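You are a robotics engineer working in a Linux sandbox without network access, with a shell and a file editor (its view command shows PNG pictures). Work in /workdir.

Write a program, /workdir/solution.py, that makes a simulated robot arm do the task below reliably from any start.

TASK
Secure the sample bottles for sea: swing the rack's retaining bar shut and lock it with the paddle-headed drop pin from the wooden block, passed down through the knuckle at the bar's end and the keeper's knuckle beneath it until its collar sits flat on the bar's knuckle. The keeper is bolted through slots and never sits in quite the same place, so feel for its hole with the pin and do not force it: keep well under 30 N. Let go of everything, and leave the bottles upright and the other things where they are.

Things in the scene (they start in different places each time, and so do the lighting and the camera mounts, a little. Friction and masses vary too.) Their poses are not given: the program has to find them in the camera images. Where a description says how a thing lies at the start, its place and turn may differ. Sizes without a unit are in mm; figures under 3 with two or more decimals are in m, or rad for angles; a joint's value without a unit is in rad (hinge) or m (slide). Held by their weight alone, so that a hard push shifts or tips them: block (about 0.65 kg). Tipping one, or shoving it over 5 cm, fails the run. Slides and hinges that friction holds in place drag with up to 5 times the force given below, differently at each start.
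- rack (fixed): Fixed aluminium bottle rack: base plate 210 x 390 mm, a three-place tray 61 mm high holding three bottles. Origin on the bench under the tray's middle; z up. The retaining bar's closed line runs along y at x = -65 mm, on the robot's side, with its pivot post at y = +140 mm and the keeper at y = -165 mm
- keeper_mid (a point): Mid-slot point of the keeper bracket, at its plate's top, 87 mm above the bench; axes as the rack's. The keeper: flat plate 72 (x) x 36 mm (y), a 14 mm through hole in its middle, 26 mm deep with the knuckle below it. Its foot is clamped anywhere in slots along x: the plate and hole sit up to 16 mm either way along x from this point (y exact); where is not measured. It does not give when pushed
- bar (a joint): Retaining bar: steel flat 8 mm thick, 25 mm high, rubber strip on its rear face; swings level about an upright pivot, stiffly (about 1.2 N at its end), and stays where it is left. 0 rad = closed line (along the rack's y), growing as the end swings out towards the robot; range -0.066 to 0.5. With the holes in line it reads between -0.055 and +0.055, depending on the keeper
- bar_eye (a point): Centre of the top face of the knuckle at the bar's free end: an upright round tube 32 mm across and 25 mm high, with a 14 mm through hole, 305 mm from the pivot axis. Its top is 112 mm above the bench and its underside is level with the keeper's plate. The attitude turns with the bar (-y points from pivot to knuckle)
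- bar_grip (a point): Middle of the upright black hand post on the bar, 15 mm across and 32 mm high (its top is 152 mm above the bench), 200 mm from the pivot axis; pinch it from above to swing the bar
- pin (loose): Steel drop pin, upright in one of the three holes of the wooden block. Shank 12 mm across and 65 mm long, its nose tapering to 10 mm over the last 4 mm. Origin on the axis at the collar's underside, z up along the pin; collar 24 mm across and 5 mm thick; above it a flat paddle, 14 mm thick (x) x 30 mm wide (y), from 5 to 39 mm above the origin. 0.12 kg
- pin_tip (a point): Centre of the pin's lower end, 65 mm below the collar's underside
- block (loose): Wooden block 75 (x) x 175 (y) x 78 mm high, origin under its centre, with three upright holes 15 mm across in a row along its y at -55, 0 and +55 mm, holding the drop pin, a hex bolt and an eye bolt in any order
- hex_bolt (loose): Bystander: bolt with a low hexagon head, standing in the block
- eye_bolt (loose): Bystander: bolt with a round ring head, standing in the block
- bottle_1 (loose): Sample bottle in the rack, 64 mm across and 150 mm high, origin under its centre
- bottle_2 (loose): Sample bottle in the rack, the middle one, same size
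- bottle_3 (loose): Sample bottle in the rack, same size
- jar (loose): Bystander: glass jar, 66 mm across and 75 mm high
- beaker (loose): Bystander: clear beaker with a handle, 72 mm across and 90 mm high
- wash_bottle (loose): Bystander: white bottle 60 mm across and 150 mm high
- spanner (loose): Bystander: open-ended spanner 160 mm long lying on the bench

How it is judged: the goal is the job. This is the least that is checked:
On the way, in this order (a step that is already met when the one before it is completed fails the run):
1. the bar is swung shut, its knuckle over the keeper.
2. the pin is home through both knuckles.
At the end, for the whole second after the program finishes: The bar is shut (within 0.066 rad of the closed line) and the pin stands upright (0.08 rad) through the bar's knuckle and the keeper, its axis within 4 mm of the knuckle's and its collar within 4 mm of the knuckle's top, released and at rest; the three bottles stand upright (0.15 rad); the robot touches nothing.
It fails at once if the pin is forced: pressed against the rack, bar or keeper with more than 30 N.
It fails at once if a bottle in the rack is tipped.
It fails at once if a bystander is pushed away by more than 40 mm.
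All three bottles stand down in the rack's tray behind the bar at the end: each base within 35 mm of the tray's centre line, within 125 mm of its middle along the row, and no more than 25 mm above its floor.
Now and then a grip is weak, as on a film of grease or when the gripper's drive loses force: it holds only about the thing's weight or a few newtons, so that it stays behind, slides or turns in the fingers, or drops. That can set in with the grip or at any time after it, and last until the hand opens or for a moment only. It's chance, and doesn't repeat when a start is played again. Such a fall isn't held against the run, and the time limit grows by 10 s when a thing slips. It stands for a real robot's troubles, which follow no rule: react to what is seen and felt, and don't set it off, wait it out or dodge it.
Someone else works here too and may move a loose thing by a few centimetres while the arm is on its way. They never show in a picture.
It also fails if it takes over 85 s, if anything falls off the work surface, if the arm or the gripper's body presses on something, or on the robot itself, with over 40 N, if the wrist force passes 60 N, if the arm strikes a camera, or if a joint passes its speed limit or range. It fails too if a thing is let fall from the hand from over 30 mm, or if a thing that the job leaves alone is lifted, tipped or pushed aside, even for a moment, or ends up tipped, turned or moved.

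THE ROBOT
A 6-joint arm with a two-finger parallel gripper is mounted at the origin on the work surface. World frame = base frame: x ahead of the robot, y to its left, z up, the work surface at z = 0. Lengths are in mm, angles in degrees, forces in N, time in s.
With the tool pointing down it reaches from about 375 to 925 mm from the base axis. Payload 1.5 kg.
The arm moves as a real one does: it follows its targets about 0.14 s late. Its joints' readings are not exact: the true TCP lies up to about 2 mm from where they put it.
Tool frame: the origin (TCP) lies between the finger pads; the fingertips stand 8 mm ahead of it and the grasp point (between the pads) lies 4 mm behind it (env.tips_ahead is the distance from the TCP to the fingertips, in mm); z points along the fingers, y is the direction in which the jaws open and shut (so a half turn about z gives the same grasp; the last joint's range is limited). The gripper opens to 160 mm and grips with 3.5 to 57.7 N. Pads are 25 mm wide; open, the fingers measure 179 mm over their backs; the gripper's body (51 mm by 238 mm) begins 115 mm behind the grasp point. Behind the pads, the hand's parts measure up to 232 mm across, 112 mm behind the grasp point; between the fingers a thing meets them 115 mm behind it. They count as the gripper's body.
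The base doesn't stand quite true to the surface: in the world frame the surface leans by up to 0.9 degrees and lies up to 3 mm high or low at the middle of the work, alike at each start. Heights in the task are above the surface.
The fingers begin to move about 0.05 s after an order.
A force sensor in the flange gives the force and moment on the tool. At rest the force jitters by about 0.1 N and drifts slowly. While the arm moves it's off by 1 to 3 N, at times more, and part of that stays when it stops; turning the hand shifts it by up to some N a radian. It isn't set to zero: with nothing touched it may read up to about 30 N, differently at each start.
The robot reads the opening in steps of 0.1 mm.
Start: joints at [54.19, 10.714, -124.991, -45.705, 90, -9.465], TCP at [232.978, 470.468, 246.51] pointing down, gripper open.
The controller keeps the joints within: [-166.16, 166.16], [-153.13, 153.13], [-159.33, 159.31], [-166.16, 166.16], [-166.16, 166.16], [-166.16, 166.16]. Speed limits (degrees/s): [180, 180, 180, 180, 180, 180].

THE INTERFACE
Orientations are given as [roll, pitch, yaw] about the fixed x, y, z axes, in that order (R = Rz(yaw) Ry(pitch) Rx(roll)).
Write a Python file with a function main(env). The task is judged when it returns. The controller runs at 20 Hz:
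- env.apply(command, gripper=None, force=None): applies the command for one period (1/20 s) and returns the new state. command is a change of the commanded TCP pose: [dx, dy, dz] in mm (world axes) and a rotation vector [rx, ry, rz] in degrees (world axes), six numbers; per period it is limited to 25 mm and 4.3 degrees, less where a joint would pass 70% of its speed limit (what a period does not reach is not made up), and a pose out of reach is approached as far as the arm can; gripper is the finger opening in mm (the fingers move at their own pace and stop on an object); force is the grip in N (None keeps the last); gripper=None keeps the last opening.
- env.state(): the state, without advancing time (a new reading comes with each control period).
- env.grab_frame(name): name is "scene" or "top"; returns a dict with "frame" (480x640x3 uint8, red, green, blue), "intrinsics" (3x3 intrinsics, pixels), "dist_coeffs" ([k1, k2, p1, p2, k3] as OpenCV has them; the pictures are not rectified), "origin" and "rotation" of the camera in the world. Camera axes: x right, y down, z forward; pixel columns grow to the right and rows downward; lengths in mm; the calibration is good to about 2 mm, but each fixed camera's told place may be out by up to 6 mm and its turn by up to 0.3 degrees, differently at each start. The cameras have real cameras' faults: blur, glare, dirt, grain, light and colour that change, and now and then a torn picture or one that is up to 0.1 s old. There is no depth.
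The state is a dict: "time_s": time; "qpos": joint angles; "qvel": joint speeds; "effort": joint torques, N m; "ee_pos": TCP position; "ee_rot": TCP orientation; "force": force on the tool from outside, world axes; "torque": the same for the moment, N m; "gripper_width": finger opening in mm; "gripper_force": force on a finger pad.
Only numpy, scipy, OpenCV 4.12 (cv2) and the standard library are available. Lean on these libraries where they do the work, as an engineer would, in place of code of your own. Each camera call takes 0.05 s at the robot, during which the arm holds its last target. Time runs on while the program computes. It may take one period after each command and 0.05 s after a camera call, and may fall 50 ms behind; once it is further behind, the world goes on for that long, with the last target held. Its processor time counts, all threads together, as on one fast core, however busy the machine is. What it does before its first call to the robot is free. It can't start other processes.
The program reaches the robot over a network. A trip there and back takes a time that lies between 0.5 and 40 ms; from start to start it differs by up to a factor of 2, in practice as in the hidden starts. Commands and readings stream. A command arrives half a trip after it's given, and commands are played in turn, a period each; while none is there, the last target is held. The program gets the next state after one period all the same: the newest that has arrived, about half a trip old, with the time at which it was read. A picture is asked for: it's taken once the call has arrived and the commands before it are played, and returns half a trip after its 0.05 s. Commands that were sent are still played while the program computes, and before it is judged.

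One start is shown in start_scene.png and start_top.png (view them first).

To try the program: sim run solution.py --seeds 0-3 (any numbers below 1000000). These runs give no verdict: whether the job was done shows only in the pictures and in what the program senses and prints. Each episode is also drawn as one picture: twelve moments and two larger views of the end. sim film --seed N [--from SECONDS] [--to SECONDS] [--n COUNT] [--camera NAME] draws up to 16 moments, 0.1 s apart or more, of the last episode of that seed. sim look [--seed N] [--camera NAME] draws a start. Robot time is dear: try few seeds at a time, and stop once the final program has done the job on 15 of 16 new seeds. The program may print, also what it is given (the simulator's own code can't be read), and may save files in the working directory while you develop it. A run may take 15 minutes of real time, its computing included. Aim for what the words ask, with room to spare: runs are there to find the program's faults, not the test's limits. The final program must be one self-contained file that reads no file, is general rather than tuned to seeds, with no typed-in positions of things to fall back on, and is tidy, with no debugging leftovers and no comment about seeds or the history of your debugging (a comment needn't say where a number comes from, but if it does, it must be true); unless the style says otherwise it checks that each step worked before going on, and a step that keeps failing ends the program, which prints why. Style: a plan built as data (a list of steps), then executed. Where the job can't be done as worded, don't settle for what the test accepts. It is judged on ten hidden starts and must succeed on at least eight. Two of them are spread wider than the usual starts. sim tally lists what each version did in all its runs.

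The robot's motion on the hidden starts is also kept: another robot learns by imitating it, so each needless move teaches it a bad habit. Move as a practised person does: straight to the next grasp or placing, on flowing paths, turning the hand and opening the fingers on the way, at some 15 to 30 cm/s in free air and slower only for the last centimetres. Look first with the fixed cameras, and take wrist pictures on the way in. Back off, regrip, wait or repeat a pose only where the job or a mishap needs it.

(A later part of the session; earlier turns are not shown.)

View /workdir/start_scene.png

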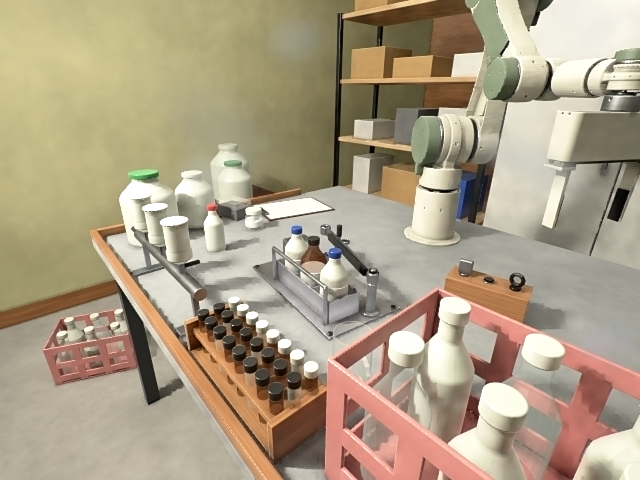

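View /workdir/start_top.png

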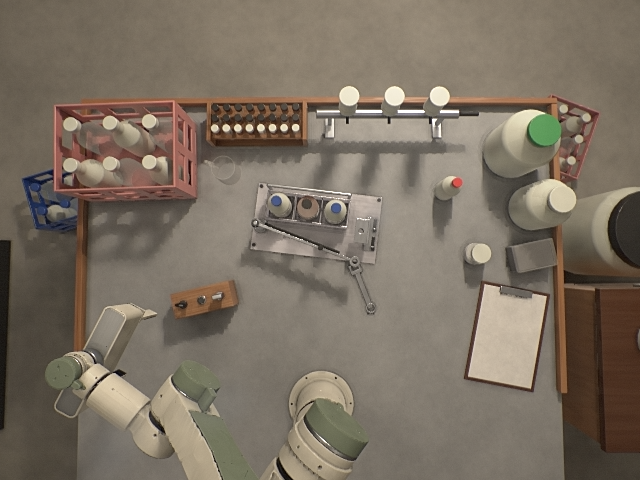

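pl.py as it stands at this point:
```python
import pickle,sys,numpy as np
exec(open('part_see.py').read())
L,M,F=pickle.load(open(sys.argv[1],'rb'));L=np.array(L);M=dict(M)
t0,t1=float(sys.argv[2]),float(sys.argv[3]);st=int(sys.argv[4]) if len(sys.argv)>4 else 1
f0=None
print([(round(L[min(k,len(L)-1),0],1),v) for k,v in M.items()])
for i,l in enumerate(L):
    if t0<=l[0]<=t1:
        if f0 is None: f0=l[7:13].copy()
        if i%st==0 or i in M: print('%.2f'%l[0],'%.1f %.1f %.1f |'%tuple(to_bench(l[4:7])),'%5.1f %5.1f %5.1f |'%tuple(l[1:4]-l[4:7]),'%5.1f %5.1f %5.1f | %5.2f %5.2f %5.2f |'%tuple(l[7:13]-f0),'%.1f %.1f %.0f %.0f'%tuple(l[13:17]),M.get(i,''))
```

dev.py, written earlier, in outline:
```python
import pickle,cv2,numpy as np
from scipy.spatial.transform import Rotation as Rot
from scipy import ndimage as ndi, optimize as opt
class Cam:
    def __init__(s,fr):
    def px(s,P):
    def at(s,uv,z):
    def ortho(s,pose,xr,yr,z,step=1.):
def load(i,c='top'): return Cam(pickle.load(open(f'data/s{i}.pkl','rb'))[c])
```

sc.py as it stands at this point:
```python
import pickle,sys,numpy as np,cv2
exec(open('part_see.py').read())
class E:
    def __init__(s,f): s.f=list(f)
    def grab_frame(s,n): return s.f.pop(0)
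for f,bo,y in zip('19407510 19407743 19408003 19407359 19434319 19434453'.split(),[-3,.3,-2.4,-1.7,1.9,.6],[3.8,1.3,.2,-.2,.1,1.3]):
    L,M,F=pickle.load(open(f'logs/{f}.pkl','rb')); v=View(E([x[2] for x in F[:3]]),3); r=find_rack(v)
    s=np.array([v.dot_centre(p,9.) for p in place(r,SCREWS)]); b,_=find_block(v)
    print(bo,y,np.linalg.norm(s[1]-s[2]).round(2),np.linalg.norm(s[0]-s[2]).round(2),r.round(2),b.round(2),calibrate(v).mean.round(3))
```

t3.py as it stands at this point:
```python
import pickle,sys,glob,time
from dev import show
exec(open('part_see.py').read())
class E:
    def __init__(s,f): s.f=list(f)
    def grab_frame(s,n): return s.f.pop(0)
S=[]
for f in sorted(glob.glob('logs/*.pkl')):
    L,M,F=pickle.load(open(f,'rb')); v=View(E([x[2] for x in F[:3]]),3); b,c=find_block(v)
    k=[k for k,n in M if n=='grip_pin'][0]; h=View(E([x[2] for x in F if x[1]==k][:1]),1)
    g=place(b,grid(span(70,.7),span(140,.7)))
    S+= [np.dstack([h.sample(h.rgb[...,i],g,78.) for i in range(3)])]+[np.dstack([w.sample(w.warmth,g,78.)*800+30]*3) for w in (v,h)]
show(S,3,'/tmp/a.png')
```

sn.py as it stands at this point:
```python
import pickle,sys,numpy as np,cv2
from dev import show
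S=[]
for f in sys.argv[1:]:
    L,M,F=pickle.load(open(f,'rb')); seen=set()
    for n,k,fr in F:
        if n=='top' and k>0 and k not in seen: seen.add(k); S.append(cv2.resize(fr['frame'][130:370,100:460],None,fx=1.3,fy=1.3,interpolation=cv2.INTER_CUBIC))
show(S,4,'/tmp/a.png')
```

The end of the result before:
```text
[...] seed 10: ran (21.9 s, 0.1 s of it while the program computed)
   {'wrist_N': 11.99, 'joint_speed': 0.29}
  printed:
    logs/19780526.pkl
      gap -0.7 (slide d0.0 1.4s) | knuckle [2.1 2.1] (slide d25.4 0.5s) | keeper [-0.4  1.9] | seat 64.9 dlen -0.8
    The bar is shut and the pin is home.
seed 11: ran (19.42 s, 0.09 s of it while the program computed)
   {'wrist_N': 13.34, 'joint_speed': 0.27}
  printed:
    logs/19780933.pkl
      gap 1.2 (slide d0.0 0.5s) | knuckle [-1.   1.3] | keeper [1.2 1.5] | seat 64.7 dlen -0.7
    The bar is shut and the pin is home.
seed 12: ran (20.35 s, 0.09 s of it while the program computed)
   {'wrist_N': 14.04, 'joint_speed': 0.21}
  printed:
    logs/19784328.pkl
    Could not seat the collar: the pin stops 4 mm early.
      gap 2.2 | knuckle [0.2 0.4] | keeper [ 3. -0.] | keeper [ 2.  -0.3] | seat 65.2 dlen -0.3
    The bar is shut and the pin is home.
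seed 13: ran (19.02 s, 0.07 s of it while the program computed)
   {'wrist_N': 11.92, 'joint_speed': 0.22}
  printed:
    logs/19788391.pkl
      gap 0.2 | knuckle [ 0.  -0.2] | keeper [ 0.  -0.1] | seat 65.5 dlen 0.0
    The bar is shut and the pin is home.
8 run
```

```bash
cd /workdir; python3 pl.py logs/19755311.pkl 15 18.8 1 | tail -62;  python3 pl.py logs/19754826.pkl 20.6 21.8 1;python3 pl.py logs/19784328.pkl 15.5 19.8 1 | cut -c1-110;python3 pl.py logs/19754842.pkl 17.3 20.6 2
```

```text
[(np.float64(0.3), 'grip_post'), (np.float64(4.1), 'swing_bar'), (np.float64(5.2), 'reach_pin'), (np.float64(7.8), 'grip_pin'), (np.float64(8.9), 'carry_pin'), (np.float64(12.6), 'enter_knuckle'), (np.float64(14.5), 'enter_keeper'), (np.float64(15.9), 'seat_pin'), (np.float64(16.9), 'let_go')]
15.03 551.3 -297.7 176.6 |   0.8   0.6  -4.0 |   0.0   0.0   0.0 |  0.00  0.00  0.00 | 14.0 6.0 0 6 
15.08 551.7 -297.8 175.5 |   0.4   0.7  -3.8 |   0.1  -0.3  -0.0 | -0.02 -0.16  0.00 | 14.2 6.0 0 6 
15.13 552.3 -297.7 174.4 |  -0.2   0.6  -3.5 |   1.1   0.8  -0.5 |  0.04 -0.18  0.00 | 14.3 6.0 0 6 
15.18 552.2 -297.5 172.9 |  -0.0   0.4  -2.8 |   1.0   0.2  -0.8 | -0.05 -0.27 -0.00 | 14.3 6.0 0 6 
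15.23 552.1 -297.5 171.7 |   0.0   0.4  -2.5 |   1.3  -0.2  -0.5 | -0.10 -0.32 -0.00 | 14.3 6.0 0 6 
15.28 552.1 -297.5 170.9 |  -0.0   0.4  -2.6 |   0.9   0.1  -0.6 | -0.10 -0.27 -0.01 | 14.3 6.0 0 6 
15.33 552.1 -297.5 170.1 |  -0.0   0.4  -2.6 |   0.6  -0.4  -0.4 | -0.09 -0.22  0.00 | 14.3 6.0 0 6 
15.38 552.1 -297.5 169.3 |  -0.0   0.4  -2.7 |   0.7   0.4  -0.3 | -0.11 -0.22  0.00 | 14.3 6.0 0 6 
15.43 552.1 -297.5 168.5 |  -0.0   0.4  -2.7 |   0.7   0.2  -0.5 | -0.11 -0.21 -0.01 | 14.3 6.0 0 6 
15.48 552.1 -297.5 167.6 |   0.0   0.3  -2.7 |   0.2  -0.2  -0.7 | -0.13 -0.18 -0.01 | 14.3 6.0 0 6 
15.53 552.1 -297.5 166.7 |   0.0   0.3  -2.7 |   0.5  -0.4  -0.4 | -0.16 -0.17 -0.01 | 14.3 6.0 0 6 
15.58 552.1 -297.4 165.9 |   0.0   0.3  -2.6 |   0.4  -0.1  -0.6 | -0.16 -0.17 -0.00 | 14.3 6.0 0 6 
15.63 552.1 -297.4 165.0 |   0.0   0.3  -2.6 |   0.8  -0.4  -0.3 | -0.18 -0.17  0.00 | 14.3 6.0 0 6 
15.68 552.0 -297.4 164.1 |  -0.0   0.3  -2.6 |   0.8  -0.2  -0.3 | -0.19 -0.14 -0.00 | 14.3 6.0 0 6 
15.73 552.0 -297.4 163.3 |  -0.0   0.3  -2.6 |   0.4  -0.0  -0.2 | -0.20 -0.14  0.00 | 14.3 6.0 0 6 
15.78 552.0 -297.4 162.4 |  -0.0   0.3  -2.6 |   0.5  -0.7  -0.6 | -0.23 -0.12  0.02 | 14.3 6.0 0 6 
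15.83 552.0 -297.4 161.6 |  -0.1   0.3  -2.6 |   0.4  -0.9  -0.5 | -0.24 -0.13  0.01 | 14.3 6.0 0 6 
15.88 551.9 -297.4 160.7 |  -0.1   0.2  -3.7 |   0.8  -0.6  -0.6 | -0.26 -0.12  0.01 | 14.3 6.0 0 6 seat_pin
15.93 552.0 -297.4 159.9 |  -0.1   0.3  -4.9 |  -0.1  -0.7  -0.4 | -0.25 -0.08  0.00 | 14.3 6.0 0 6 
15.98 552.0 -297.5 158.8 |  -0.3   0.3  -5.8 |   0.2  -0.4   0.1 | -0.19  0.04 -0.01 | 14.3 6.0 0 6 
16.03 552.0 -297.5 157.1 |  -0.3   0.3  -6.1 |  -0.3  -0.6   0.5 | -0.23  0.02  0.00 | 14.3 6.0 0 6 
16.08 551.8 -297.4 155.0 |  -0.2   0.2  -6.0 |  -0.1  -0.7   0.2 | -0.31 -0.04 -0.01 | 14.3 6.0 0 6 
16.13 551.7 -297.4 152.9 |  -0.2   0.2  -5.9 |  -0.4  -1.2   0.5 | -0.35 -0.07 -0.00 | 14.3 6.0 0 6 
16.18 551.7 -297.4 150.8 |  -0.2   0.1  -5.8 |   0.4  -1.7  -0.0 | -0.38 -0.08 -0.01 | 14.3 6.0 0 6 
16.23 551.6 -297.4 148.8 |  -0.2   0.1  -5.8 |   0.1  -1.6   0.3 | -0.41 -0.08  0.00 | 14.3 6.0 0 6 
16.28 551.6 -297.4 146.8 |  -0.3   0.0  -5.8 |   0.0  -1.9  -0.5 | -0.43 -0.06  0.00 | 14.3 6.0 0 6 
16.33 551.5 -297.4 144.8 |  -0.3  -0.0  -5.8 |  -0.2  -1.7  -0.7 | -0.46 -0.05 -0.01 | 14.3 6.0 0 6 
16.38 551.5 -297.4 142.8 |  -0.3  -0.1  -5.9 |  -0.1  -1.6   0.1 | -0.48 -0.03 -0.01 | 14.3 6.0 0 6 
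16.43 551.4 -297.4 140.9 |  -0.4  -0.1  -5.9 |   0.3  -1.4  -0.3 | -0.50 -0.02  0.01 | 14.3 6.0 0 6 
16.48 551.4 -297.4 138.9 |  -0.4  -0.1  -5.9 |  -0.1  -1.4  -0.1 | -0.52 -0.01  0.00 | 14.3 6.0 0 6 
16.53 551.3 -297.4 136.9 |  -0.4  -0.2  -4.4 |  -0.3  -2.2   0.4 | -0.54  0.01  0.00 | 14.3 6.0 0 6 
16.58 551.2 -297.4 134.9 |  -0.4  -0.3  -2.8 |   0.3  -1.8  -0.7 | -0.60 -0.04 -0.00 | 14.3 5.9 0 6 
16.63 551.0 -297.2 133.2 |  -0.2  -0.6  -1.6 |   0.5  -2.4  -0.4 | -0.58 -0.06  0.01 | 14.2 5.9 0 6 
16.68 551.4 -297.5 133.0 |  -0.7  -0.4  -1.8 |  -0.8  -0.9   2.2 | -0.27  0.25  0.01 | 14.0 6.0 0 6 
16.73 551.6 -297.7 132.9 |  -1.0  -0.1  -2.2 |  -2.8   0.3   6.9 |  0.09  0.75  0.01 | 14.0 6.0 0 6 
16.78 551.8 -297.8 132.9 |  -1.2  -0.1  -0.7 |  -3.6   0.9   8.5 |  0.28  0.93  0.02 | 14.2 6.1 0 6 
16.83 551.9 -297.9 132.9 |  -1.3   0.0  -0.6 |  -3.9   1.5  10.0 |  0.38  0.97  0.02 | 14.2 6.1 0 6 
16.88 551.9 -297.9 132.9 |  -1.3   0.0  -0.7 |  -3.4   0.8   8.5 |  0.28  0.82  0.03 | 14.2 6.1 0 6 
16.93 551.9 -297.9 132.9 |  -1.3  -0.0  -0.7 |  -2.5   0.6   7.0 |  0.15  0.62 -0.00 | 14.2 6.1 46 6 let_go
16.98 552.6 -296.9 132.7 |  -2.0  -0.9  -0.5 |   2.8   0.0   0.5 |  0.03 -0.78 -0.01 | 16.5 0.0 46 6 
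17.03 552.5 -296.3 132.3 |  -1.9  -1.6  -0.1 |   2.5  -0.2  -0.5 |  0.02 -0.71 -0.00 | 23.8 0.0 46 6 
17.08 552.1 -296.6 132.3 |  -1.5  -1.3  -0.1 |   2.3  -0.1   0.4 | -0.02 -0.70  0.00 | 32.9 0.0 46 6 
17.13 551.9 -297.1 132.3 |  -1.3  -0.8   0.2 |   2.3  -0.0   0.4 | -0.04 -0.70 -0.00 | 41.1 0.0 46 6 
17.18 551.6 -297.0 132.1 |  -1.0  -0.9   1.5 |   2.2   0.5   0.2 |  0.00 -0.71 -0.00 | 44.3 0.0 46 6 
17.23 551.3 -297.0 132.0 |  -0.7  -0.9   4.4 |   2.4   0.3  -0.0 |  0.01 -0.72  0.00 | 45.4 0.0 46 6 
17.28 550.8 -297.0 132.3 |  -0.2  -0.9   9.0 |   2.0  -0.0  -0.2 | -0.02 -0.70 -0.00 | 45.8 0.0 46 6 
17.33 550.0 -296.7 133.2 |   0.6  -1.3  15.0 |   2.1   0.6  -1.3 | -0.01 -0.72  0.01 | 45.9 0.0 46 6 
17.38 549.1 -296.2 135.5 |   1.5  -1.8  21.3 |   2.1   1.1  -1.7 |  0.01 -0.69 -0.00 | 46.0 0.0 46 6 
17.43 548.7 -296.1 140.2 |   1.9  -2.0  25.9 |   2.3   0.8  -2.8 |  0.01 -0.68  0.00 | 46.0 0.0 46 6 
17.48 549.1 -296.4 147.5 |   1.6  -1.7  27.3 |   3.5   0.5  -1.7 |  0.02 -0.68  0.00 | 46.0 0.0 46 6 
17.53 549.8 -296.9 156.5 |   0.8  -1.2  25.5 |   3.2   0.3  -0.9 |  0.00 -0.70 -0.00 | 46.0 0.0 46 6 
17.58 550.4 -297.3 166.0 |   0.2  -0.7  21.2 |   3.5  -0.5  -0.7 |  0.00 -0.69 -0.00 | 46.0 0.0 46 6 
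17.63 551.1 -297.7 175.2 |  -0.5  -0.3  15.2 |   1.9   0.3   0.0 |  0.01 -0.69 -0.01 | 46.0 0.0 46 6 
17.68 551.6 -298.1 183.0 |  -1.0   0.1   8.8 |   1.7   0.6  -0.8 | -0.00 -0.69  0.00 | 46.0 0.0 46 6 
17.73 552.0 -298.3 188.7 |  -1.4   0.4   3.5 |   2.6  -0.1   1.1 | -0.00 -0.70 -0.01 | 46.0 0.0 46 6 
17.78 551.9 -298.3 191.9 |  -1.4   0.4   0.3 |   2.9   0.3   1.5 | -0.01 -0.70  0.00 | 46.0 0.0 46 6 
17.83 551.4 -298.1 192.8 |  -0.9   0.2  -0.6 |   2.6   0.0   0.7 |  0.00 -0.69  0.00 | 46.0 0.0 46 6 
17.88 550.7 -297.7 192.2 |  -0.1  -0.2  -0.0 |   3.1   0.1   0.5 |  0.00 -0.70  0.00 | 46.0 0.0 46 6 
[(np.float64(0.4), 'grip_post'), (np.float64(3.9), 'swing_bar'), (np.float64(5.4), 'reach_pin'), (np.float64(8.2), 'grip_pin'), (np.float64(9.3), 'carry_pin'), (np.float64(13.3), 'enter_knuckle'), (np.float64(17.7), 'enter_keeper'), (np.float64(19.1), 'seat_pin'), (np.float64(20.1), 'let_go')]
20.63 583.6 -238.5 148.4 |   1.7  -1.3  26.1 |   0.0   0.0   0.0 |  0.00  0.00  0.00 | 46.0 0.0 46 6 
20.68 584.5 -238.9 157.7 |   0.9  -0.9  24.0 |   0.1   0.7   1.4 | -0.01  0.01 -0.01 | 46.0 0.0 46 6 
20.73 585.2 -239.2 167.2 |   0.2  -0.5  19.7 |  -0.7   1.0   1.4 | -0.01  0.02 -0.00 | 46.0 0.0 46 6 
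20.78 585.9 -239.5 176.2 |  -0.5  -0.1  13.8 |   0.6   0.8   3.2 | -0.00  0.02 -0.01 | 46.0 0.0 46 6 
20.83 586.4 -239.8 183.7 |  -1.1   0.2   7.7 |   1.0   2.0   4.0 | -0.00  0.01 -0.00 | 46.0 0.0 46 6 
20.88 586.7 -239.9 189.0 |  -1.4   0.4   2.8 |  -0.1   1.4   3.5 | -0.01  0.01 -0.01 | 46.0 0.0 46 6 
20.93 586.6 -239.9 191.8 |  -1.3   0.4   0.1 |   0.0   1.1   3.2 | -0.00  0.00 -0.02 | 46.0 0.0 46 6 
20.98 586.0 -239.7 192.4 |  -0.7   0.2  -0.5 |   0.2   1.1   2.6 | -0.00  0.01 -0.01 | 46.0 0.0 46 6 
21.03 585.2 -239.3 191.6 |   0.1  -0.2   0.2 |   0.3   1.1   1.8 | -0.00  0.02 -0.00 | 46.0 0.0 46 6 
[(np.float64(0.3), 'grip_post'), (np.float64(3.5), 'swing_bar'), (np.float64(4.8), 'reach_pin'), (np.float64(7
15.51 566.9 -125.8 159.8 |  -0.2   0.1  -4.8 |   0.0   0.0   0.0 |  0.00  0.00  0.00 | 14.2 6.0 0 6 
15.56 567.0 -125.9 158.7 |  -0.4   0.1  -5.7 |  -0.1  -0.3   0.5 |  0.03  0.10  0.01 | 14.2 6.0 0 6 
15.61 567.0 -125.8 157.0 |  -0.4   0.0  -6.0 |   0.1  -0.0   0.7 |  0.01  0.05  0.00 | 14.2 6.0 0 6 
15.66 566.9 -125.8 154.9 |  -0.4  -0.1  -6.0 |   0.1  -1.0   0.9 | -0.01 -0.05  0.00 | 14.2 6.0 0 6 
15.71 566.8 -125.6 152.8 |  -0.4  -0.2  -5.9 |   0.4  -0.8  -0.1 |  0.03 -0.09 -0.00 | 14.2 6.0 0 6 
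15.76 566.7 -125.6 150.7 |  -0.4  -0.4  -5.8 |   0.3  -0.3  -0.6 |  0.05 -0.15  0.01 | 14.2 6.0 0 6 
15.81 566.7 -125.5 148.7 |  -0.4  -0.4  -5.7 |   0.5  -0.4  -0.6 |  0.06 -0.17 -0.00 | 14.2 6.0 0 6 
15.86 566.6 -125.5 146.7 |  -0.4  -0.5  -5.8 |   0.2  -0.4  -0.4 |  0.07 -0.18  0.01 | 14.0 6.0 0 6 
15.91 566.6 -125.5 144.7 |  -0.4  -0.5  -5.8 |   0.5   0.0  -0.4 |  0.09 -0.21  0.00 | 14.0 6.0 0 6 
15.96 566.5 -125.4 142.8 |  -0.5  -0.6  -5.8 |   0.7  -0.3   0.4 |  0.11 -0.22 -0.00 | 14.0 6.0 0 6 
16.01 566.5 -125.4 140.8 |  -0.5  -0.6  -5.9 |   1.3   0.2   0.1 |  0.13 -0.23  0.00 | 14.0 6.0 0 6 
16.06 566.5 -125.4 138.8 |  -0.5  -0.7  -5.9 |   1.1  -0.3   0.0 |  0.14 -0.26  0.01 | 14.0 6.0 0 6 
16.11 566.5 -125.3 136.9 |  -0.5  -0.7  -4.4 |   1.4   0.1   0.2 |  0.17 -0.28  0.00 | 14.0 6.0 0 6 
16.16 566.7 -125.0 135.1 |  -0.7  -1.0  -3.1 |  -0.9   2.2   7.2 |  0.66  0.21  0.03 | 14.0 6.0 0 6 
16.21 567.8 -125.1 134.9 |  -1.8  -1.0  -0.5 |  -2.1   2.9  11.2 |  0.95  0.72  0.02 | 14.2 6.0 0 6 
16.26 568.0 -125.2 134.5 |  -2.0  -0.9  -0.1 |  -2.4   3.0  11.4 |  0.94  0.63  0.02 | 14.2 6.0 0 6 
16.31 567.9 -125.3 134.5 |  -1.9  -0.8  -0.1 |   0.1   1.6   5.8 |  0.71  0.06  0.02 | 14.2 6.0 0 6 
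16.36 567.5 -125.3 134.5 |  -1.6  -0.9  -0.1 |   1.0   1.1   3.4 |  0.44 -0.20  0.01 | 13.9 19.9 46 20 
16.41 567.4 -125.4 134.5 |  -1.4  -0.7  -0.1 |   2.9   0.1   0.6 |  0.27 -0.66 -0.00 | 16.2 0.0 46 20 
16.46 566.9 -125.4 134.3 |  -1.0  -0.8   0.1 |   2.5   0.5   0.1 |  0.29 -0.64 -0.01 | 23.5 0.0 46 20 
16.51 566.8 -125.4 134.2 |  -0.8  -0.7   0.2 |   2.7   0.7   0.4 |  0.30 -0.65 -0.01 | 32.7 0.0 46 20 
16.56 566.7 -125.6 134.3 |  -0.7  -0.5   0.1 |   2.6   0.5   0.7 |  0.28 -0.64 -0.01 | 41.0 0.0 46 20 
16.61 566.6 -125.8 134.4 |  -0.6  -0.3   0.0 |   2.5   0.5   0.5 |  0.29 -0.65 -0.00 | 44.3 0.0 46 20 
16.66 566.5 -125.8 134.4 |  -0.5  -0.3   0.0 |   2.8   0.5   0.4 |  0.30 -0.65  0.00 | 45.4 0.0 46 20 
16.71 566.4 -125.9 134.4 |  -0.4  -0.2  -0.0 |   2.6   0.1   0.5 |  0.29 -0.64 -0.00 | 45.8 0.0 46 20 
16.76 566.3 -126.0 134.4 |  -0.3  -0.1  -0.1 |   2.7   0.4   0.5 |  0.28 -0.64 -0.00 | 45.9 0.0 46 20 
16.81 566.2 -126.0 134.4 |  -0.2  -0.1  -0.4 |   2.6   0.3   0.3 |  0.28 -0.63 -0.01 | 46.0 0.0 46 20 
16.86 566.2 -126.0 134.4 |  -0.2  -0.1  -1.0 |   2.5   0.5   0.7 |  0.29 -0.64  0.01 | 46.0 0.0 46 20 
16.91 566.1 -126.1 134.4 |  -0.1  -0.0  -1.8 |   2.5   0.5   0.5 |  0.29 -0.63 -0.00 | 46.0 0.0 46 20 
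16.96 566.0 -126.0 134.3 |  -0.0  -0.0  -2.7 |   2.7   0.4   0.6 |  0.30 -0.62 -0.01 | 46.0 0.0 46 20 
17.01 566.2 -126.1 133.9 |  -0.2  -0.0  -3.2 |   2.7   0.3   0.5 |  0.30 -0.66 -0.00 | 46.0 0.0 46 20 
17.06 566.2 -126.1 133.2 |  -0.2   0.1  -2.9 |   2.7  -0.1   1.0 |  0.29 -0.65  0.00 | 46.0 0.0 46 20 
17.11 566.0 -126.1 132.1 |  -0.1   0.0  -2.0 |   2.5   0.3   0.2 |  0.28 -0.65  0.00 | 46.0 0.0 46 20 
17.16 565.8 -126.0 131.0 |   0.2  -0.1  -1.0 |   2.3   0.1  -0.0 |  0.31 -0.65  0.01 | 46.0 0.0 46 20 
17.21 565.6 -126.0 130.2 |   0.3  -0.1  -0.2 |   2.4   0.4   0.2 |  0.30 -0.64  0.01 | 46.0 0.0 0 20 
17.26 565.6 -126.0 129.9 |   0.3  -0.1   0.1 |   2.4   0.3   0.2 |  0.29 -0.65  0.01 | 43.7 0.0 0 20 
17.31 565.8 -126.0 129.9 |   0.2  -0.1   0.1 |   2.4   0.6   0.1 |  0.29 -0.65 -0.00 | 36.4 0.0 0 20 
17.36 565.9 -126.1 130.0 |   0.1  -0.0   0.0 |   2.2   0.2   0.1 |  0.30 -0.65 -0.00 | 27.2 0.0 0 20 
17.41 565.9 -126.1 130.0 |   0.0   0.0  -0.0 |   2.1   0.5   0.3 |  0.30 -0.66 -0.00 | 17.4 0.0 0 20 
17.46 566.0 -126.1 130.0 |   0.0   0.0  -0.0 |   2.1   0.4   0.6 |  0.29 -0.64 -0.00 | 13.9 20.0 0 20 
17.51 566.0 -126.1 130.0 |   0.0   0.0  -0.0 |   2.3   0.4   0.2 |  0.31 -0.63  0.00 | 13.9 20.0 0 20 
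17.56 565.9 -126.1 130.0 |   0.0   0.0  -0.5 |   2.3   0.5   0.3 |  0.29 -0.63  0.01 | 14.0 6.0 0 6 seat_pin
17.61 566.0 -126.1 130.0 |   0.0   0.0  -0.9 |   2.1   0.4   0.3 |  0.31 -0.59  0.01 | 14.0 6.0 0 6 
17.66 566.1 -126.2 130.0 |  -0.1   0.1  -1.4 |   1.6   0.5   1.1 |  0.34 -0.54  0.01 | 14.0 6.0 0 6 
17.71 566.4 -126.3 130.0 |  -0.5   0.2  -1.8 |   1.8   0.3   2.8 |  0.38 -0.49  0.01 | 14.0 6.0 0 6 
17.76 566.8 -126.5 130.0 |  -0.9   0.4  -2.2 |   0.9   0.3   4.3 |  0.40 -0.42  0.01 | 14.0 6.0 0 6 
17.81 567.1 -126.5 129.9 |  -1.1   0.4  -0.6 |  -0.9   1.3   8.7 |  0.60  0.13  0.01 | 14.0 6.0 0 6 
17.86 567.2 -126.6 129.8 |  -1.2   0.5  -0.5 |  -2.1   1.9  11.1 |  0.68  0.43  0.01 | 14.0 6.0 0 6 
17.91 567.2 -126.6 129.8 |  -1.2   0.5  -0.5 |  -1.0   1.6   9.2 |  0.63  0.21  0.02 | 14.0 6.0 0 6 
17.96 567.1 -126.6 129.8 |  -1.2   0.5  -0.5 |   0.4   1.2   6.8 |  0.49 -0.14  0.01 | 14.0 6.0 46 6 let_go
18.01 566.7 -126.4 129.4 |  -0.8   0.3  -0.1 |   2.8   0.1   1.1 |  0.29 -0.70  0.01 | 16.3 0.0 46 6 
18.06 565.6 -126.1 128.3 |   0.4  -0.0   0.9 |   1.7   0.7  -0.6 |  0.28 -0.61 -0.00 | 23.7 0.0 46 6 
18.11 565.5 -126.0 128.4 |   0.4  -0.1   0.9 |   2.0   0.0  -0.0 |  0.27 -0.65 -0.01 | 32.8 0.0 46 6 
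18.16 565.9 -126.1 128.7 |   0.1  -0.0   0.8 |   2.7   0.4   0.5 |  0.28 -0.71  0.01 | 41.0 0.0 46 6 
18.21 565.5 -126.1 128.5 |   0.4  -0.1   2.2 |   2.1   0.4   0.2 |  0.28 -0.65 -0.00 | 44.3 0.0 46 6 
18.26 565.4 -125.9 128.5 |   0.5  -0.2   4.9 |   2.5   0.6   0.2 |  0.29 -0.67  0.00 | 45.4 0.0 46 6 
18.31 565.2 -125.9 129.0 |   0.8  -0.3   9.3 |   2.7   0.8  -0.2 |  0.28 -0.67  0.00 | 45.8 0.0 46 6 
18.36 564.4 -125.6 130.0 |   1.6  -0.6  15.3 |   2.5   0.6  -0.8 |  0.28 -0.65 -0.00 | 45.9 0.0 46 6 
18.41 563.8 -125.3 132.6 |   2.2  -1.0  21.3 |   2.6   0.4  -1.0 |  0.30 -0.64  0.01 | 46.0 0.0 46 6 
18.46 563.7 -125.3 137.5 |   2.3  -1.1  25.6 |   2.3   0.6  -1.8 |  0.28 -0.66 -0.01 | 46.0 0.0 46 6 
18.51 564.2 -125.4 144.8 |   1.8  -0.9  27.1 |   2.8   0.6  -2.2 |  0.28 -0.69  0.00 | 46.0 0.0 46 6 
18.56 564.7 -125.6 153.5 |   1.2  -0.7  25.6 |   1.9  -0.4   0.2 |  0.29 -0.68  0.02 | 46.0 0.0 46 6 
18.61 565.4 -125.8 162.9 |   0.6  -0.5  21.5 |   1.9  -0.9   0.5 |  0.28 -0.67  0.00 | 46.0 0.0 46 6 
18.66 566.1 -126.0 172.0 |  -0.2  -0.2  15.5 |   2.7  -0.1   0.2 |  0.29 -0.66  0.01 | 46.0 0.0 46 6 
18.71 566.8 -126.2 179.8 |  -0.8   0.0   9.1 |   3.7   0.8   1.8 |  0.29 -0.66 -0.00 | 46.0 0.0 46 6 
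18.76 567.2 -126.3 185.5 |  -1.2   0.2   3.8 |   2.5   0.8   1.8 |  0.28 -0.68  0.00 | 46.0 0.0 46 6 
18.81 567.2 -126.3 188.8 |  -1.2   0.2   0.5 |   2.6   0.5   1.6 |  0.28 -0.67 -0.00 | 46.0 0.0 46 6 
18.86 566.8 -126.2 189.8 |  -0.8   0.1  -0.6 |   2.7   0.7   1.0 |  0.29 -0.67 -0.01 | 46.0 0.0 46 6 
18.91 566.0 -126.0 189.4 |   0.0  -0.1  -0.1 |   2.3   0.3   0.4 |  0.30 -0.66 -0.00 | 46.0 0.0 46 6 
[(np.float64(0.3), 'grip_post'), (np.float64(4.0), 'swing_bar'), (np.float64(5.2), 'reach_pin'), (np.float64(7.8), 'grip_pin'), (np.float64(9.0), 'carry_pin'), (np.float64(12.7), 'enter_knuckle'), (np.float64(16.0), 'enter_keeper'), (np.float64(17.5), 'seat_pin'), (np.float64(19.0), 'let_go')]
17.36 551.1 -265.4 162.2 |  -0.5  -0.1  -2.7 |   0.9  -0.0  -0.8 | -0.13 -0.23 -0.00 | 14.0 6.0 0 6 
17.46 551.1 -265.4 160.5 |  -0.5  -0.0  -3.8 |   0.6  -0.7  -0.3 | -0.11 -0.24 -0.01 | 14.0 6.0 0 6 seat_pin
17.56 551.1 -265.4 158.3 |  -0.5  -0.0  -5.6 |   0.0  -0.0   0.2 |  0.02 -0.12 -0.00 | 14.0 6.0 0 6 
17.66 551.1 -265.3 154.5 |  -0.4  -0.1  -5.7 |   1.0  -0.1   0.5 | -0.04 -0.30 -0.01 | 14.0 6.0 0 6 
17.76 551.1 -265.2 150.3 |  -0.4  -0.2  -5.6 |   1.2   0.6  -0.3 |  0.01 -0.40 -0.00 | 14.0 6.0 0 6 
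17.86 551.1 -265.0 146.2 |  -0.3  -0.2  -5.5 |   1.3   0.8  -0.7 |  0.07 -0.42 -0.01 | 14.0 6.0 0 6 
17.96 551.1 -264.9 142.2 |  -0.3  -0.2  -5.5 |   1.7   0.2   0.3 |  0.14 -0.42 -0.01 | 14.0 6.0 0 6 
18.06 551.1 -264.8 138.2 |  -0.2  -0.2  -5.5 |   1.8   1.1  -0.0 |  0.23 -0.42  0.00 | 14.0 6.0 0 6 
18.16 551.1 -264.7 134.2 |  -0.1  -0.2  -2.4 |   2.3   0.5  -0.4 |  0.20 -0.56 -0.00 | 14.0 6.0 0 6 
18.26 551.1 -264.6 132.1 |   0.1  -0.2  -1.2 |   2.1   0.9  -0.1 |  0.28 -0.51  0.01 | 14.0 6.0 0 6 
18.36 551.2 -264.6 131.2 |   0.2  -0.0  -1.2 |   1.1   1.4   0.0 |  0.36 -0.35  0.00 | 14.0 6.0 0 6 
18.46 551.2 -264.5 130.4 |   0.2   0.1  -1.3 |   0.8   1.2  -0.1 |  0.37 -0.26  0.00 | 14.0 6.0 0 6 
18.56 551.2 -264.5 129.5 |   0.3   0.2  -1.3 |   0.8   1.2   0.4 |  0.34 -0.22 -0.00 | 14.0 6.0 0 6 
18.66 551.2 -264.5 128.5 |   0.3   0.3  -1.2 |   0.9   1.0  -0.1 |  0.31 -0.16 -0.00 | 14.0 6.0 0 6 
18.76 551.3 -264.4 128.0 |   0.2   0.5  -1.6 |  -3.5   3.5   6.4 |  0.88  0.90 -0.01 | 14.0 6.0 0 6 
18.86 552.0 -264.4 128.0 |  -0.5   0.4  -0.6 |  -4.2   4.7  10.0 |  1.10  1.05  0.00 | 14.0 6.0 0 6 
18.96 552.0 -264.4 128.0 |  -0.5   0.4  -0.7 |  -3.6   4.2   8.6 |  0.95  0.91 -0.00 | 14.0 6.0 46 6 let_go
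19.06 550.7 -265.6 127.2 |   0.9   1.7   0.1 |  -1.5  -1.8  -0.3 | -0.35  0.17 -0.00 | 25.0 0.0 46 6 
19.16 551.7 -264.8 127.7 |  -0.1   0.9  -0.1 |  -0.3  -1.1   0.7 | -0.23  0.04 -0.01 | 41.8 0.0 46 6 
19.26 551.2 -264.5 127.2 |   0.4   0.5   4.3 |  -0.2  -0.7   0.4 | -0.25  0.03 -0.00 | 45.5 0.0 46 6 
19.36 549.8 -263.6 128.0 |   1.8  -0.5  15.4 |   0.5  -1.2  -1.0 | -0.29  0.07 -0.00 | 46.0 0.0 46 6 
19.46 549.3 -262.7 136.1 |   2.3  -1.5  25.2 |  -0.6   0.2  -0.9 | -0.22  0.05 -0.00 | 46.0 0.0 46 6 
19.56 550.5 -263.6 153.0 |   1.0  -0.6  24.2 |  -0.1  -1.7  -1.5 | -0.27  0.04 -0.00 | 46.0 0.0 46 6 
19.66 551.9 -264.2 171.4 |  -0.3   0.1  14.1 |  -0.5   0.0   1.9 | -0.26  0.04 -0.00 | 46.0 0.0 46 6 
19.76 552.8 -264.5 184.2 |  -1.2   0.6   3.1 |  -0.4  -1.4   1.8 | -0.24  0.05  0.00 | 46.0 0.0 46 6 
19.86 552.2 -264.2 187.7 |  -0.6   0.2  -0.4 |  -0.1  -1.2   0.8 | -0.26  0.05 -0.01 | 46.0 0.0 46 6
```

```bash
cd /workdir; python3 pl.py logs/19784328.pkl 8.2 9.4 2 | cut -c1-110; python3 pl.py logs/19784328.pkl 13.4 15.5 1 | cut -c1-110; python3 pl.py logs/19754826.pkl 16.8 20.2 2 | cut -c1-110
```

```text
[(np.float64(0.3), 'grip_post'), (np.float64(3.5), 'swing_bar'), (np.float64(4.8), 'reach_pin'), (np.float64(7
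8.26 482.3 388.3 95.7 |   0.4   0.3   0.3 |   0.1  -0.6   0.4 |  0.00 -0.00  0.01 | 43.7 0.0 0 40 
8.36 483.1 388.9 96.5 |  -0.3  -0.2  -0.5 |  -0.2  -0.6   1.1 |  0.01 -0.04  0.01 | 27.2 0.0 0 40 
8.46 483.0 388.8 96.3 |  -0.2  -0.1  -0.3 |  -0.2  -0.6   0.4 | -0.01 -0.01  0.01 | 13.8 40.0 0 40 
8.56 483.0 388.8 96.3 |  -0.2  -0.1  -0.1 |  -0.1  -0.5   0.3 |  0.01 -0.05  0.01 | 13.8 40.0 0 40 carry_pin
8.66 483.0 388.8 96.3 |  -0.2  -0.2   2.5 |  -0.3  -0.3   0.6 | -0.02 -0.02  0.01 | 13.8 40.0 0 40 
8.76 482.3 388.4 96.7 |   0.5   0.2  10.0 |   0.3  -0.2  -1.4 | -0.01 -0.02  0.01 | 13.8 40.0 0 40 
8.86 481.5 388.0 101.4 |   1.3   0.5  17.3 |   0.7   0.8  -2.0 |  0.19 -0.36 -0.00 | 13.8 40.0 0 40 
8.96 481.5 388.1 112.1 |   1.3   0.4  19.7 |  -0.6  -1.8  -1.5 | -0.01 -0.02  0.01 | 13.8 40.0 0 40 
9.06 482.3 388.7 125.8 |   0.5  -0.2  19.0 |   1.3   0.3   0.2 | -0.01 -0.05 -0.01 | 13.8 40.0 0 40 
9.16 482.3 388.9 139.2 |   0.5  -0.4  19.9 |   0.4  -0.9  -1.9 |  0.01 -0.02  0.01 | 13.8 40.0 0 40 
9.26 481.9 388.7 152.6 |   0.9  -0.2  23.5 |   0.1  -0.4  -1.6 |  0.00 -0.03  0.02 | 13.8 40.0 0 40 
9.36 481.4 388.6 167.8 |   1.4  -0.1  27.3 |  -0.5  -0.4  -2.2 | -0.01 -0.04  0.00 | 13.8 40.0 0 40 
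[(np.float64(0.3), 'grip_post'), (np.float64(3.5), 'swing_bar'), (np.float64(4.8), 'reach_pin'), (np.float64(7
13.41 564.1 -125.7 195.9 |  -0.1   0.2  -2.4 |   0.0   0.0   0.0 |  0.00  0.00  0.00 | 13.8 40.0 0 40 
13.46 564.1 -125.7 195.2 |  -0.1   0.2  -2.4 |   0.0  -0.5  -0.6 | -0.00 -0.00  0.00 | 13.8 40.0 0 40 
13.51 564.2 -125.7 194.5 |  -0.1   0.1  -2.4 |   0.2  -0.9  -0.0 |  0.04 -0.04  0.01 | 13.8 40.0 0 40 
13.56 564.2 -125.6 193.7 |  -0.2   0.1  -2.4 |  -0.1  -0.6   0.2 |  0.08 -0.05  0.01 | 13.8 40.0 0 40 
13.61 564.2 -125.6 192.9 |  -0.2   0.0  -2.3 |   0.7  -0.1  -0.3 |  0.10 -0.08  0.01 | 13.8 40.0 0 40 
13.66 564.2 -125.6 192.2 |  -0.2   0.0  -2.3 |  -0.0  -0.6  -0.2 |  0.10 -0.10  0.01 | 13.8 40.0 0 40 
13.71 564.2 -125.6 191.4 |  -0.2   0.0  -2.3 |  -0.1  -0.7   0.1 |  0.10 -0.10  0.01 | 13.8 40.0 0 40 
13.76 564.2 -125.6 190.7 |  -0.2   0.0  -2.4 |  -0.2  -0.1   1.8 |  0.17  0.04  0.00 | 13.8 40.0 0 40 
13.81 564.7 -125.7 190.5 |  -0.7   0.1  -2.9 |  -0.1   0.2   2.8 |  0.22  0.06  0.01 | 13.8 40.0 0 40 
13.86 564.9 -125.6 189.9 |  -0.9   0.0  -3.1 |   0.7   0.4   1.3 |  0.28 -0.10  0.01 | 13.8 40.0 0 40 
13.91 564.2 -125.3 188.4 |  -0.2  -0.3  -2.3 |   0.6   0.2   0.2 |  0.29 -0.31  0.01 | 13.8 40.0 0 40 
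13.96 564.1 -125.1 187.4 |  -0.1  -0.5  -2.1 |   1.3   0.5   0.0 |  0.35 -0.35  0.00 | 13.8 40.0 0 40 
14.01 564.3 -125.2 186.8 |  -0.2  -0.3  -2.2 |   1.5   0.4   0.3 |  0.34 -0.35  0.01 | 13.8 40.0 0 40 
14.06 564.3 -125.3 186.1 |   0.1  -0.3  -2.3 |   1.6   0.3   0.3 |  0.37 -0.36 -0.00 | 13.8 40.0 0 40 enter_ke
14.11 564.3 -125.3 185.4 |   0.5  -0.3  -2.3 |   1.6   0.8   0.5 |  0.40 -0.37  0.00 | 13.8 40.0 0 40 
14.16 564.4 -125.4 184.6 |   0.8  -0.3  -2.3 |   1.3   1.1   0.5 |  0.46 -0.33  0.01 | 13.8 40.0 0 40 
14.21 564.5 -125.4 183.7 |   1.1  -0.3  -2.1 |   1.5   1.1   0.2 |  0.53 -0.25  0.01 | 13.8 40.0 0 40 
14.26 564.6 -125.4 182.7 |   1.4  -0.3  -1.9 |   1.0   1.1   0.1 |  0.57 -0.23  0.00 | 13.8 40.0 0 40 
14.31 564.6 -125.5 181.7 |   1.7  -0.2  -1.6 |   0.4   1.1   0.3 |  0.60 -0.20 -0.00 | 13.8 40.0 0 40 
14.36 564.7 -125.4 180.7 |   2.1  -0.3  -1.4 |   0.3   0.9  -0.0 |  0.61 -0.14  0.01 | 13.8 40.0 0 40 
14.41 564.9 -125.4 179.8 |   2.3  -0.3  -1.2 |   0.2   1.2   0.0 |  0.62 -0.01  0.01 | 13.8 40.0 0 40 
14.46 565.1 -125.9 179.1 |   2.0   0.3  -2.0 |   0.0   0.2  -0.3 |  0.34  0.04  0.01 | 14.0 6.0 0 6 
14.51 565.7 -126.2 178.5 |   1.5   0.6  -3.0 |  -1.1   0.5   0.3 |  0.36  0.31  0.02 | 14.0 6.0 0 6 
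14.56 566.1 -126.1 177.6 |   1.1   0.5  -3.5 |  -0.8   1.1   0.1 |  0.47  0.38  0.01 | 14.0 6.0 0 6 
14.61 566.4 -126.2 176.5 |   0.7   0.5  -3.9 |  -1.8   1.2   0.7 |  0.47  0.54  0.01 | 14.0 6.0 0 6 
14.66 566.8 -126.5 175.3 |   0.4   0.9  -3.6 |  -1.4   1.6  -0.3 |  0.21  0.42  0.01 | 14.0 6.0 0 6 
14.71 567.3 -127.0 174.3 |  -0.1   1.4  -3.5 |  -0.9   0.2   0.1 |  0.12  0.44  0.00 | 14.3 6.0 0 6 
14.76 567.1 -126.8 172.8 |   0.1   1.2  -2.8 |  -0.9  -0.6  -0.6 |  0.03  0.36  0.02 | 14.2 6.0 0 6 
14.81 567.1 -126.5 171.7 |   0.1   1.0  -2.5 |  -0.6  -0.8  -0.2 | -0.01  0.30  0.02 | 14.2 6.0 0 6 
14.86 567.1 -126.5 170.9 |   0.0   0.9  -2.6 |  -1.3  -0.8   0.5 | -0.02  0.38  0.01 | 14.2 6.0 0 6 
14.91 567.2 -126.5 170.1 |   0.0   0.9  -2.6 |  -1.6  -0.9   0.3 | -0.08  0.42  0.01 | 14.2 6.0 0 6 
14.96 567.1 -126.4 169.3 |   0.0   0.9  -2.7 |  -1.6  -1.3  -0.0 | -0.12  0.44  0.01 | 14.2 6.0 0 6 
15.01 567.1 -126.4 168.5 |   0.0   0.8  -2.7 |  -1.6  -1.4  -0.0 | -0.16  0.47  0.01 | 14.2 6.0 0 6 
15.06 567.1 -126.3 167.6 |   0.0   0.8  -2.7 |  -1.6  -1.5   0.1 | -0.21  0.49  0.02 | 14.2 6.0 0 6 
15.11 567.1 -126.3 166.7 |   0.1   0.7  -2.7 |  -1.7  -1.5   0.2 | -0.23  0.50  0.01 | 14.2 6.0 0 6 
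15.16 567.1 -126.2 165.9 |   0.1   0.6  -2.6 |  -2.1  -1.2   0.0 | -0.28  0.52  0.02 | 14.2 6.0 0 6 
15.21 567.1 -126.2 165.0 |   0.0   0.6  -2.6 |  -1.7  -1.5   0.3 | -0.31  0.53  0.01 | 14.2 6.0 0 6 
15.26 567.1 -126.2 164.1 |  -0.0   0.5  -2.6 |  -2.0  -1.6   0.3 | -0.32  0.55  0.03 | 14.2 6.0 0 6 
15.31 567.0 -126.1 163.2 |  -0.1   0.4  -2.5 |  -1.6  -1.7   0.2 | -0.31  0.58  0.02 | 14.2 6.0 0 6 
15.36 567.0 -126.0 162.3 |  -0.1   0.3  -2.5 |  -1.8  -1.7  -0.1 | -0.30  0.58  0.00 | 14.2 6.0 0 6 
15.41 567.0 -125.9 161.5 |  -0.1   0.2  -2.5 |  -2.0  -1.2   0.1 | -0.32  0.59  0.01 | 14.2 6.0 0 6 
15.46 566.9 -125.9 160.6 |  -0.1   0.1  -3.7 |  -1.7  -1.2   0.4 | -0.30  0.60  0.00 | 14.2 6.0 0 6 seat_pin
[(np.float64(0.4), 'grip_post'), (np.float64(3.9), 'swing_bar'), (np.float64(5.4), 'reach_pin'), (np.float64(8
16.88 585.6 -240.2 190.2 |  -1.1   0.4  -0.4 |   0.9  -0.2   1.1 | -0.00 -0.12  0.00 | 13.8 40.0 0 40 
16.98 585.5 -240.2 190.2 |  -1.4   0.5  -0.2 |   1.2  -0.7  -0.8 | -0.12 -0.34  0.01 | 13.8 40.0 0 40 
17.08 585.4 -240.2 190.3 |  -2.1   0.6  -0.0 |   3.1  -1.5  -3.9 | -0.41 -0.91  0.01 | 13.8 40.0 0 40 
17.18 583.9 -239.5 189.7 |  -1.6  -0.1   0.4 |   3.6  -2.2  -6.3 | -0.57 -1.01 -0.00 | 13.8 40.0 0 40 
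17.28 582.9 -238.9 189.5 |   0.1  -0.0   0.5 |   5.5  -3.4  -7.1 | -0.82 -1.54  0.01 | 13.8 40.0 0 40 
17.38 582.8 -238.8 189.8 |   0.2  -0.1  -1.3 |   4.8  -2.9  -7.2 | -0.80 -1.48  0.01 | 13.8 40.0 0 40 
17.48 583.0 -238.9 189.6 |   0.1  -0.0  -2.6 |   3.5  -2.4  -7.0 | -0.58 -1.10  0.01 | 13.8 40.0 0 40 
17.58 583.0 -239.0 188.0 |   0.1   0.0  -2.5 |   3.9  -2.2  -6.9 | -0.61 -1.21  0.00 | 13.8 40.0 0 40 
17.68 583.0 -239.0 186.2 |   0.1   0.0  -2.2 |   4.2  -2.4  -7.0 | -0.63 -1.25  0.01 | 13.8 40.0 0 40 
17.73 583.0 -239.0 185.4 |   0.6  -0.0  -2.1 |   4.0  -2.3  -6.9 | -0.60 -1.22 -0.00 | 13.8 40.0 0 40 enter_ke
17.78 583.0 -239.0 184.6 |   1.0  -0.1  -2.1 |   3.9  -1.7  -7.3 | -0.59 -1.20  0.01 | 13.8 40.0 0 40 
17.88 583.1 -239.2 182.7 |   1.8   0.1  -1.7 |   3.3  -2.0  -7.0 | -0.57 -1.09  0.00 | 13.8 40.0 0 40 
17.98 583.4 -239.0 180.6 |   2.6  -0.2  -1.1 |   3.1  -2.3  -6.8 | -0.56 -1.00  0.02 | 13.8 40.0 0 40 
18.08 584.7 -239.2 179.3 |   2.2  -0.1  -1.3 |   3.1  -1.9  -7.1 | -0.55 -1.02  0.02 | 13.8 40.0 0 40 
18.18 585.5 -239.5 177.9 |   1.4   0.2  -2.9 |   1.4  -1.9  -6.8 | -0.50 -0.45  0.01 | 14.0 6.0 0 6 
18.28 586.1 -239.6 175.6 |   0.8   0.4  -3.7 |   0.7  -1.8  -6.7 | -0.48 -0.33  0.01 | 14.2 6.0 0 6 
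18.38 587.0 -240.0 173.5 |  -0.1   0.7  -3.2 |   1.1  -1.7  -6.3 | -0.53 -0.38 -0.00 | 14.4 6.1 0 6 
18.48 586.8 -239.5 170.8 |   0.1   0.2  -2.2 |   1.4  -1.9  -6.8 | -0.52 -0.53  0.00 | 14.3 6.0 0 6 
18.58 586.8 -239.5 169.3 |   0.0   0.3  -2.4 |   1.0  -1.9  -6.4 | -0.52 -0.43  0.01 | 14.3 6.0 0 6 
18.68 586.8 -239.5 167.6 |   0.0   0.2  -2.4 |   1.0  -1.8  -6.7 | -0.53 -0.39  0.01 | 14.3 6.0 0 6 
18.78 586.8 -239.5 165.9 |   0.1   0.2  -2.4 |   1.0  -2.0  -6.5 | -0.54 -0.37 -0.01 | 14.4 6.0 0 6 
18.88 586.8 -239.5 164.2 |   0.1   0.2  -2.4 |   1.1  -1.8  -6.1 | -0.55 -0.34  0.00 | 14.4 6.0 0 6 
18.98 586.8 -239.4 162.4 |  -0.1   0.2  -2.3 |   0.9  -2.2  -6.6 | -0.57 -0.31  0.01 | 14.4 6.0 0 6 
19.08 586.7 -239.4 160.7 |  -0.1   0.1  -2.4 |   1.2  -2.5  -6.8 | -0.59 -0.30 -0.00 | 14.4 6.0 0 6 
19.13 586.7 -239.4 159.9 |  -0.1   0.1  -3.5 |   1.7  -2.5  -6.9 | -0.59 -0.31  0.00 | 14.4 6.0 0 6 seat_pin
19.18 586.7 -239.4 159.1 |  -0.2   0.1  -4.7 |   1.1  -2.5  -6.8 | -0.58 -0.24 -0.00 | 14.4 6.1 0 6 
19.28 586.6 -239.4 156.1 |  -0.3   0.1  -5.7 |   0.3  -2.5  -6.5 | -0.56 -0.17 -0.01 | 14.4 6.1 0 6 
19.38 586.4 -239.3 151.9 |  -0.2   0.0  -5.5 |   0.6  -2.7  -6.9 | -0.63 -0.28  0.00 | 14.3 6.0 0 6 
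19.48 586.3 -239.3 147.8 |  -0.3  -0.1  -5.4 |   0.2  -2.6  -7.0 | -0.65 -0.29 -0.00 | 14.3 6.0 0 6 
19.58 586.1 -239.3 143.8 |  -0.3  -0.1  -5.4 |   0.9  -2.6  -6.2 | -0.68 -0.26  0.00 | 14.3 6.0 0 6 
19.68 586.0 -239.3 139.9 |  -0.4  -0.2  -5.5 |   0.4  -2.3  -6.6 | -0.70 -0.26  0.01 | 14.3 6.0 0 6 
19.78 585.9 -239.2 135.9 |  -0.4  -0.2  -4.0 |   0.4  -3.0  -6.7 | -0.73 -0.28 -0.01 | 14.3 6.0 0 6 
19.88 585.6 -239.2 132.6 |  -0.3  -0.3  -1.5 |  -0.8  -1.7  -3.0 | -0.60  0.06 -0.01 | 14.0 6.0 0 6 
19.98 586.3 -239.3 132.5 |  -1.0  -0.2  -0.6 |  -1.6  -1.4  -1.1 | -0.42  0.21  0.00 | 14.0 6.0 0 6 
20.08 586.3 -239.4 132.5 |  -1.0  -0.1  -0.6 |  -1.1  -1.1  -0.6 | -0.36  0.13  0.00 | 14.0 6.0 46 6 let_go
20.18 586.6 -238.6 132.2 |  -1.3  -1.0  -0.3 |   3.3  -1.4  -6.1 | -0.51 -1.00  0.01 | 25.1 0.0 46 6
```

```bash
cd /workdir; cat > t4.py <<'E'
import pickle,sys,glob,time
from dev import show
exec(open('part_see.py').read())
class E:
    def __init__(s,f): s.f=list(f)
    def grab_frame(s,n): return s.f.pop(0)
S=[]
for f in sorted(glob.glob('logs/*.pkl')):
    L,M,F=pickle.load(open(f,'rb')); L=np.array(L); v=View(E([x[2] for x in F[:3]]),3); b=find_block(v); pf=paddle_fits(v,b)
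    hi=np.argmax([x[1] for x in pf]); h=View(E([F[-2][2]]),1); hole=place(b,BLOCK_HOLES[hi])
    g=grid(span(13,.5),span(13,.5)); w=h.sample(h.light,place([*hole,b[2]],g),78.); w=np.clip(np.median(w)-w-.4*(np.median(w)-w.min()),0,9)
    r,sc=find_rack(v); ce=calibrate(v,sc)
    k=dict((n,k) for k,n in M); 
    print(f,b.round(2),hi,round(pf[hi][0][2],2),'hole',np.average(g.reshape(-1,2),0,w.ravel()).round(1),'blockmove',(find_block(h)-b).round(1),'rack',r.round(2),np.linalg.norm(sc[1]-sc[2]).round(1),'Fpinch',(L[k['carry_pin']-1,7:13]-L[k['carry_pin']-6,7:13]).round(2)[3:5])
    g=place([*hole,b[2]],grid(span(25,.25),span(25,.25)))
    for u,z in((v,117.),(h,78.)):
        o=np.dstack([u.sample(u.rgb[...,i],g,z) for i in range(3)]).copy(); cv2.circle(o,(100,100),30,(0,255,0)); S.append(o)
show(S,8,'/tmp/a.png')
E
python3 t4.py
```

View /tmp/a.png

```text
logs/19754732.pkl [4.472e+02 3.438e+02 2.700e-01] 0 0.5 hole [-2.  2.] blockmove [0. 0. 0.] rack [ 6.7143e+02 -1.1645e+02  1.1000e-01] 369.7 Fpinch [ 0.02 -0.07]
logs/19754826.pkl [5.2352e+02 2.9952e+02 5.0000e-02] 2 0.05 hole [-3.3  0.2] blockmove [-0.7 -0.7  0. ] rack [ 6.5842e+02 -8.8300e+01 -1.1000e-01] 368.8 Fpinch [-0.02  0.14]
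logs/19754842.pkl [438.8  223.32  -0.55] 2 -0.63 hole [ 0.8 -4.9] blockmove [ 0.  -0.2  0. ] rack [ 5.9709e+02 -9.7760e+01  1.1000e-01] 369.6 Fpinch [-0.   -0.08]
logs/19755311.pkl [540.8  195.    -0.63] 2 -0.63 hole [-3.3 -1.9] blockmove [ 0.7 -0.5  0. ] rack [ 6.3294e+02 -1.4104e+02 -5.0000e-02] 369.7 Fpinch [-0.05  0.01]
logs/19780526.pkl [3.2552e+02 3.6000e+02 1.6000e-01] 0 0.03 hole [-0.5  0.7] blockmove [1.7 0.7 0. ] rack [ 5.5157e+02 -7.2800e+01 -2.0000e-02] 368.3 Fpinch [ 0.   -0.05]
logs/19780933.pkl [407.72 205.92  -0.56] 1 -0.44 hole [-1.6 -4.5] blockmove [-3.7 -1.2  0. ] rack [ 6.3478e+02 -5.2160e+01 -1.9000e-01] 369.1 Fpinch [-0.01 -0.06]
logs/19784328.pkl [4.85e+02 3.93e+02 1.00e-02] 1 0.24 hole [1.3 0.1] blockmove [0. 0. 0.] rack [ 6.4029e+02  3.4780e+01 -1.3000e-01] 368.5 Fpinch [-0.02 -0.02]
logs/19788391.pkl [ 4.778e+02  2.886e+02 -2.700e-01] 2 -0.27 hole [-1.3  1.6] blockmove [ 0.  -1.3  0. ] rack [ 6.1723e+02 -2.8920e+01 -9.0000e-02] 369.4 Fpinch [-0.04  0.02]
```

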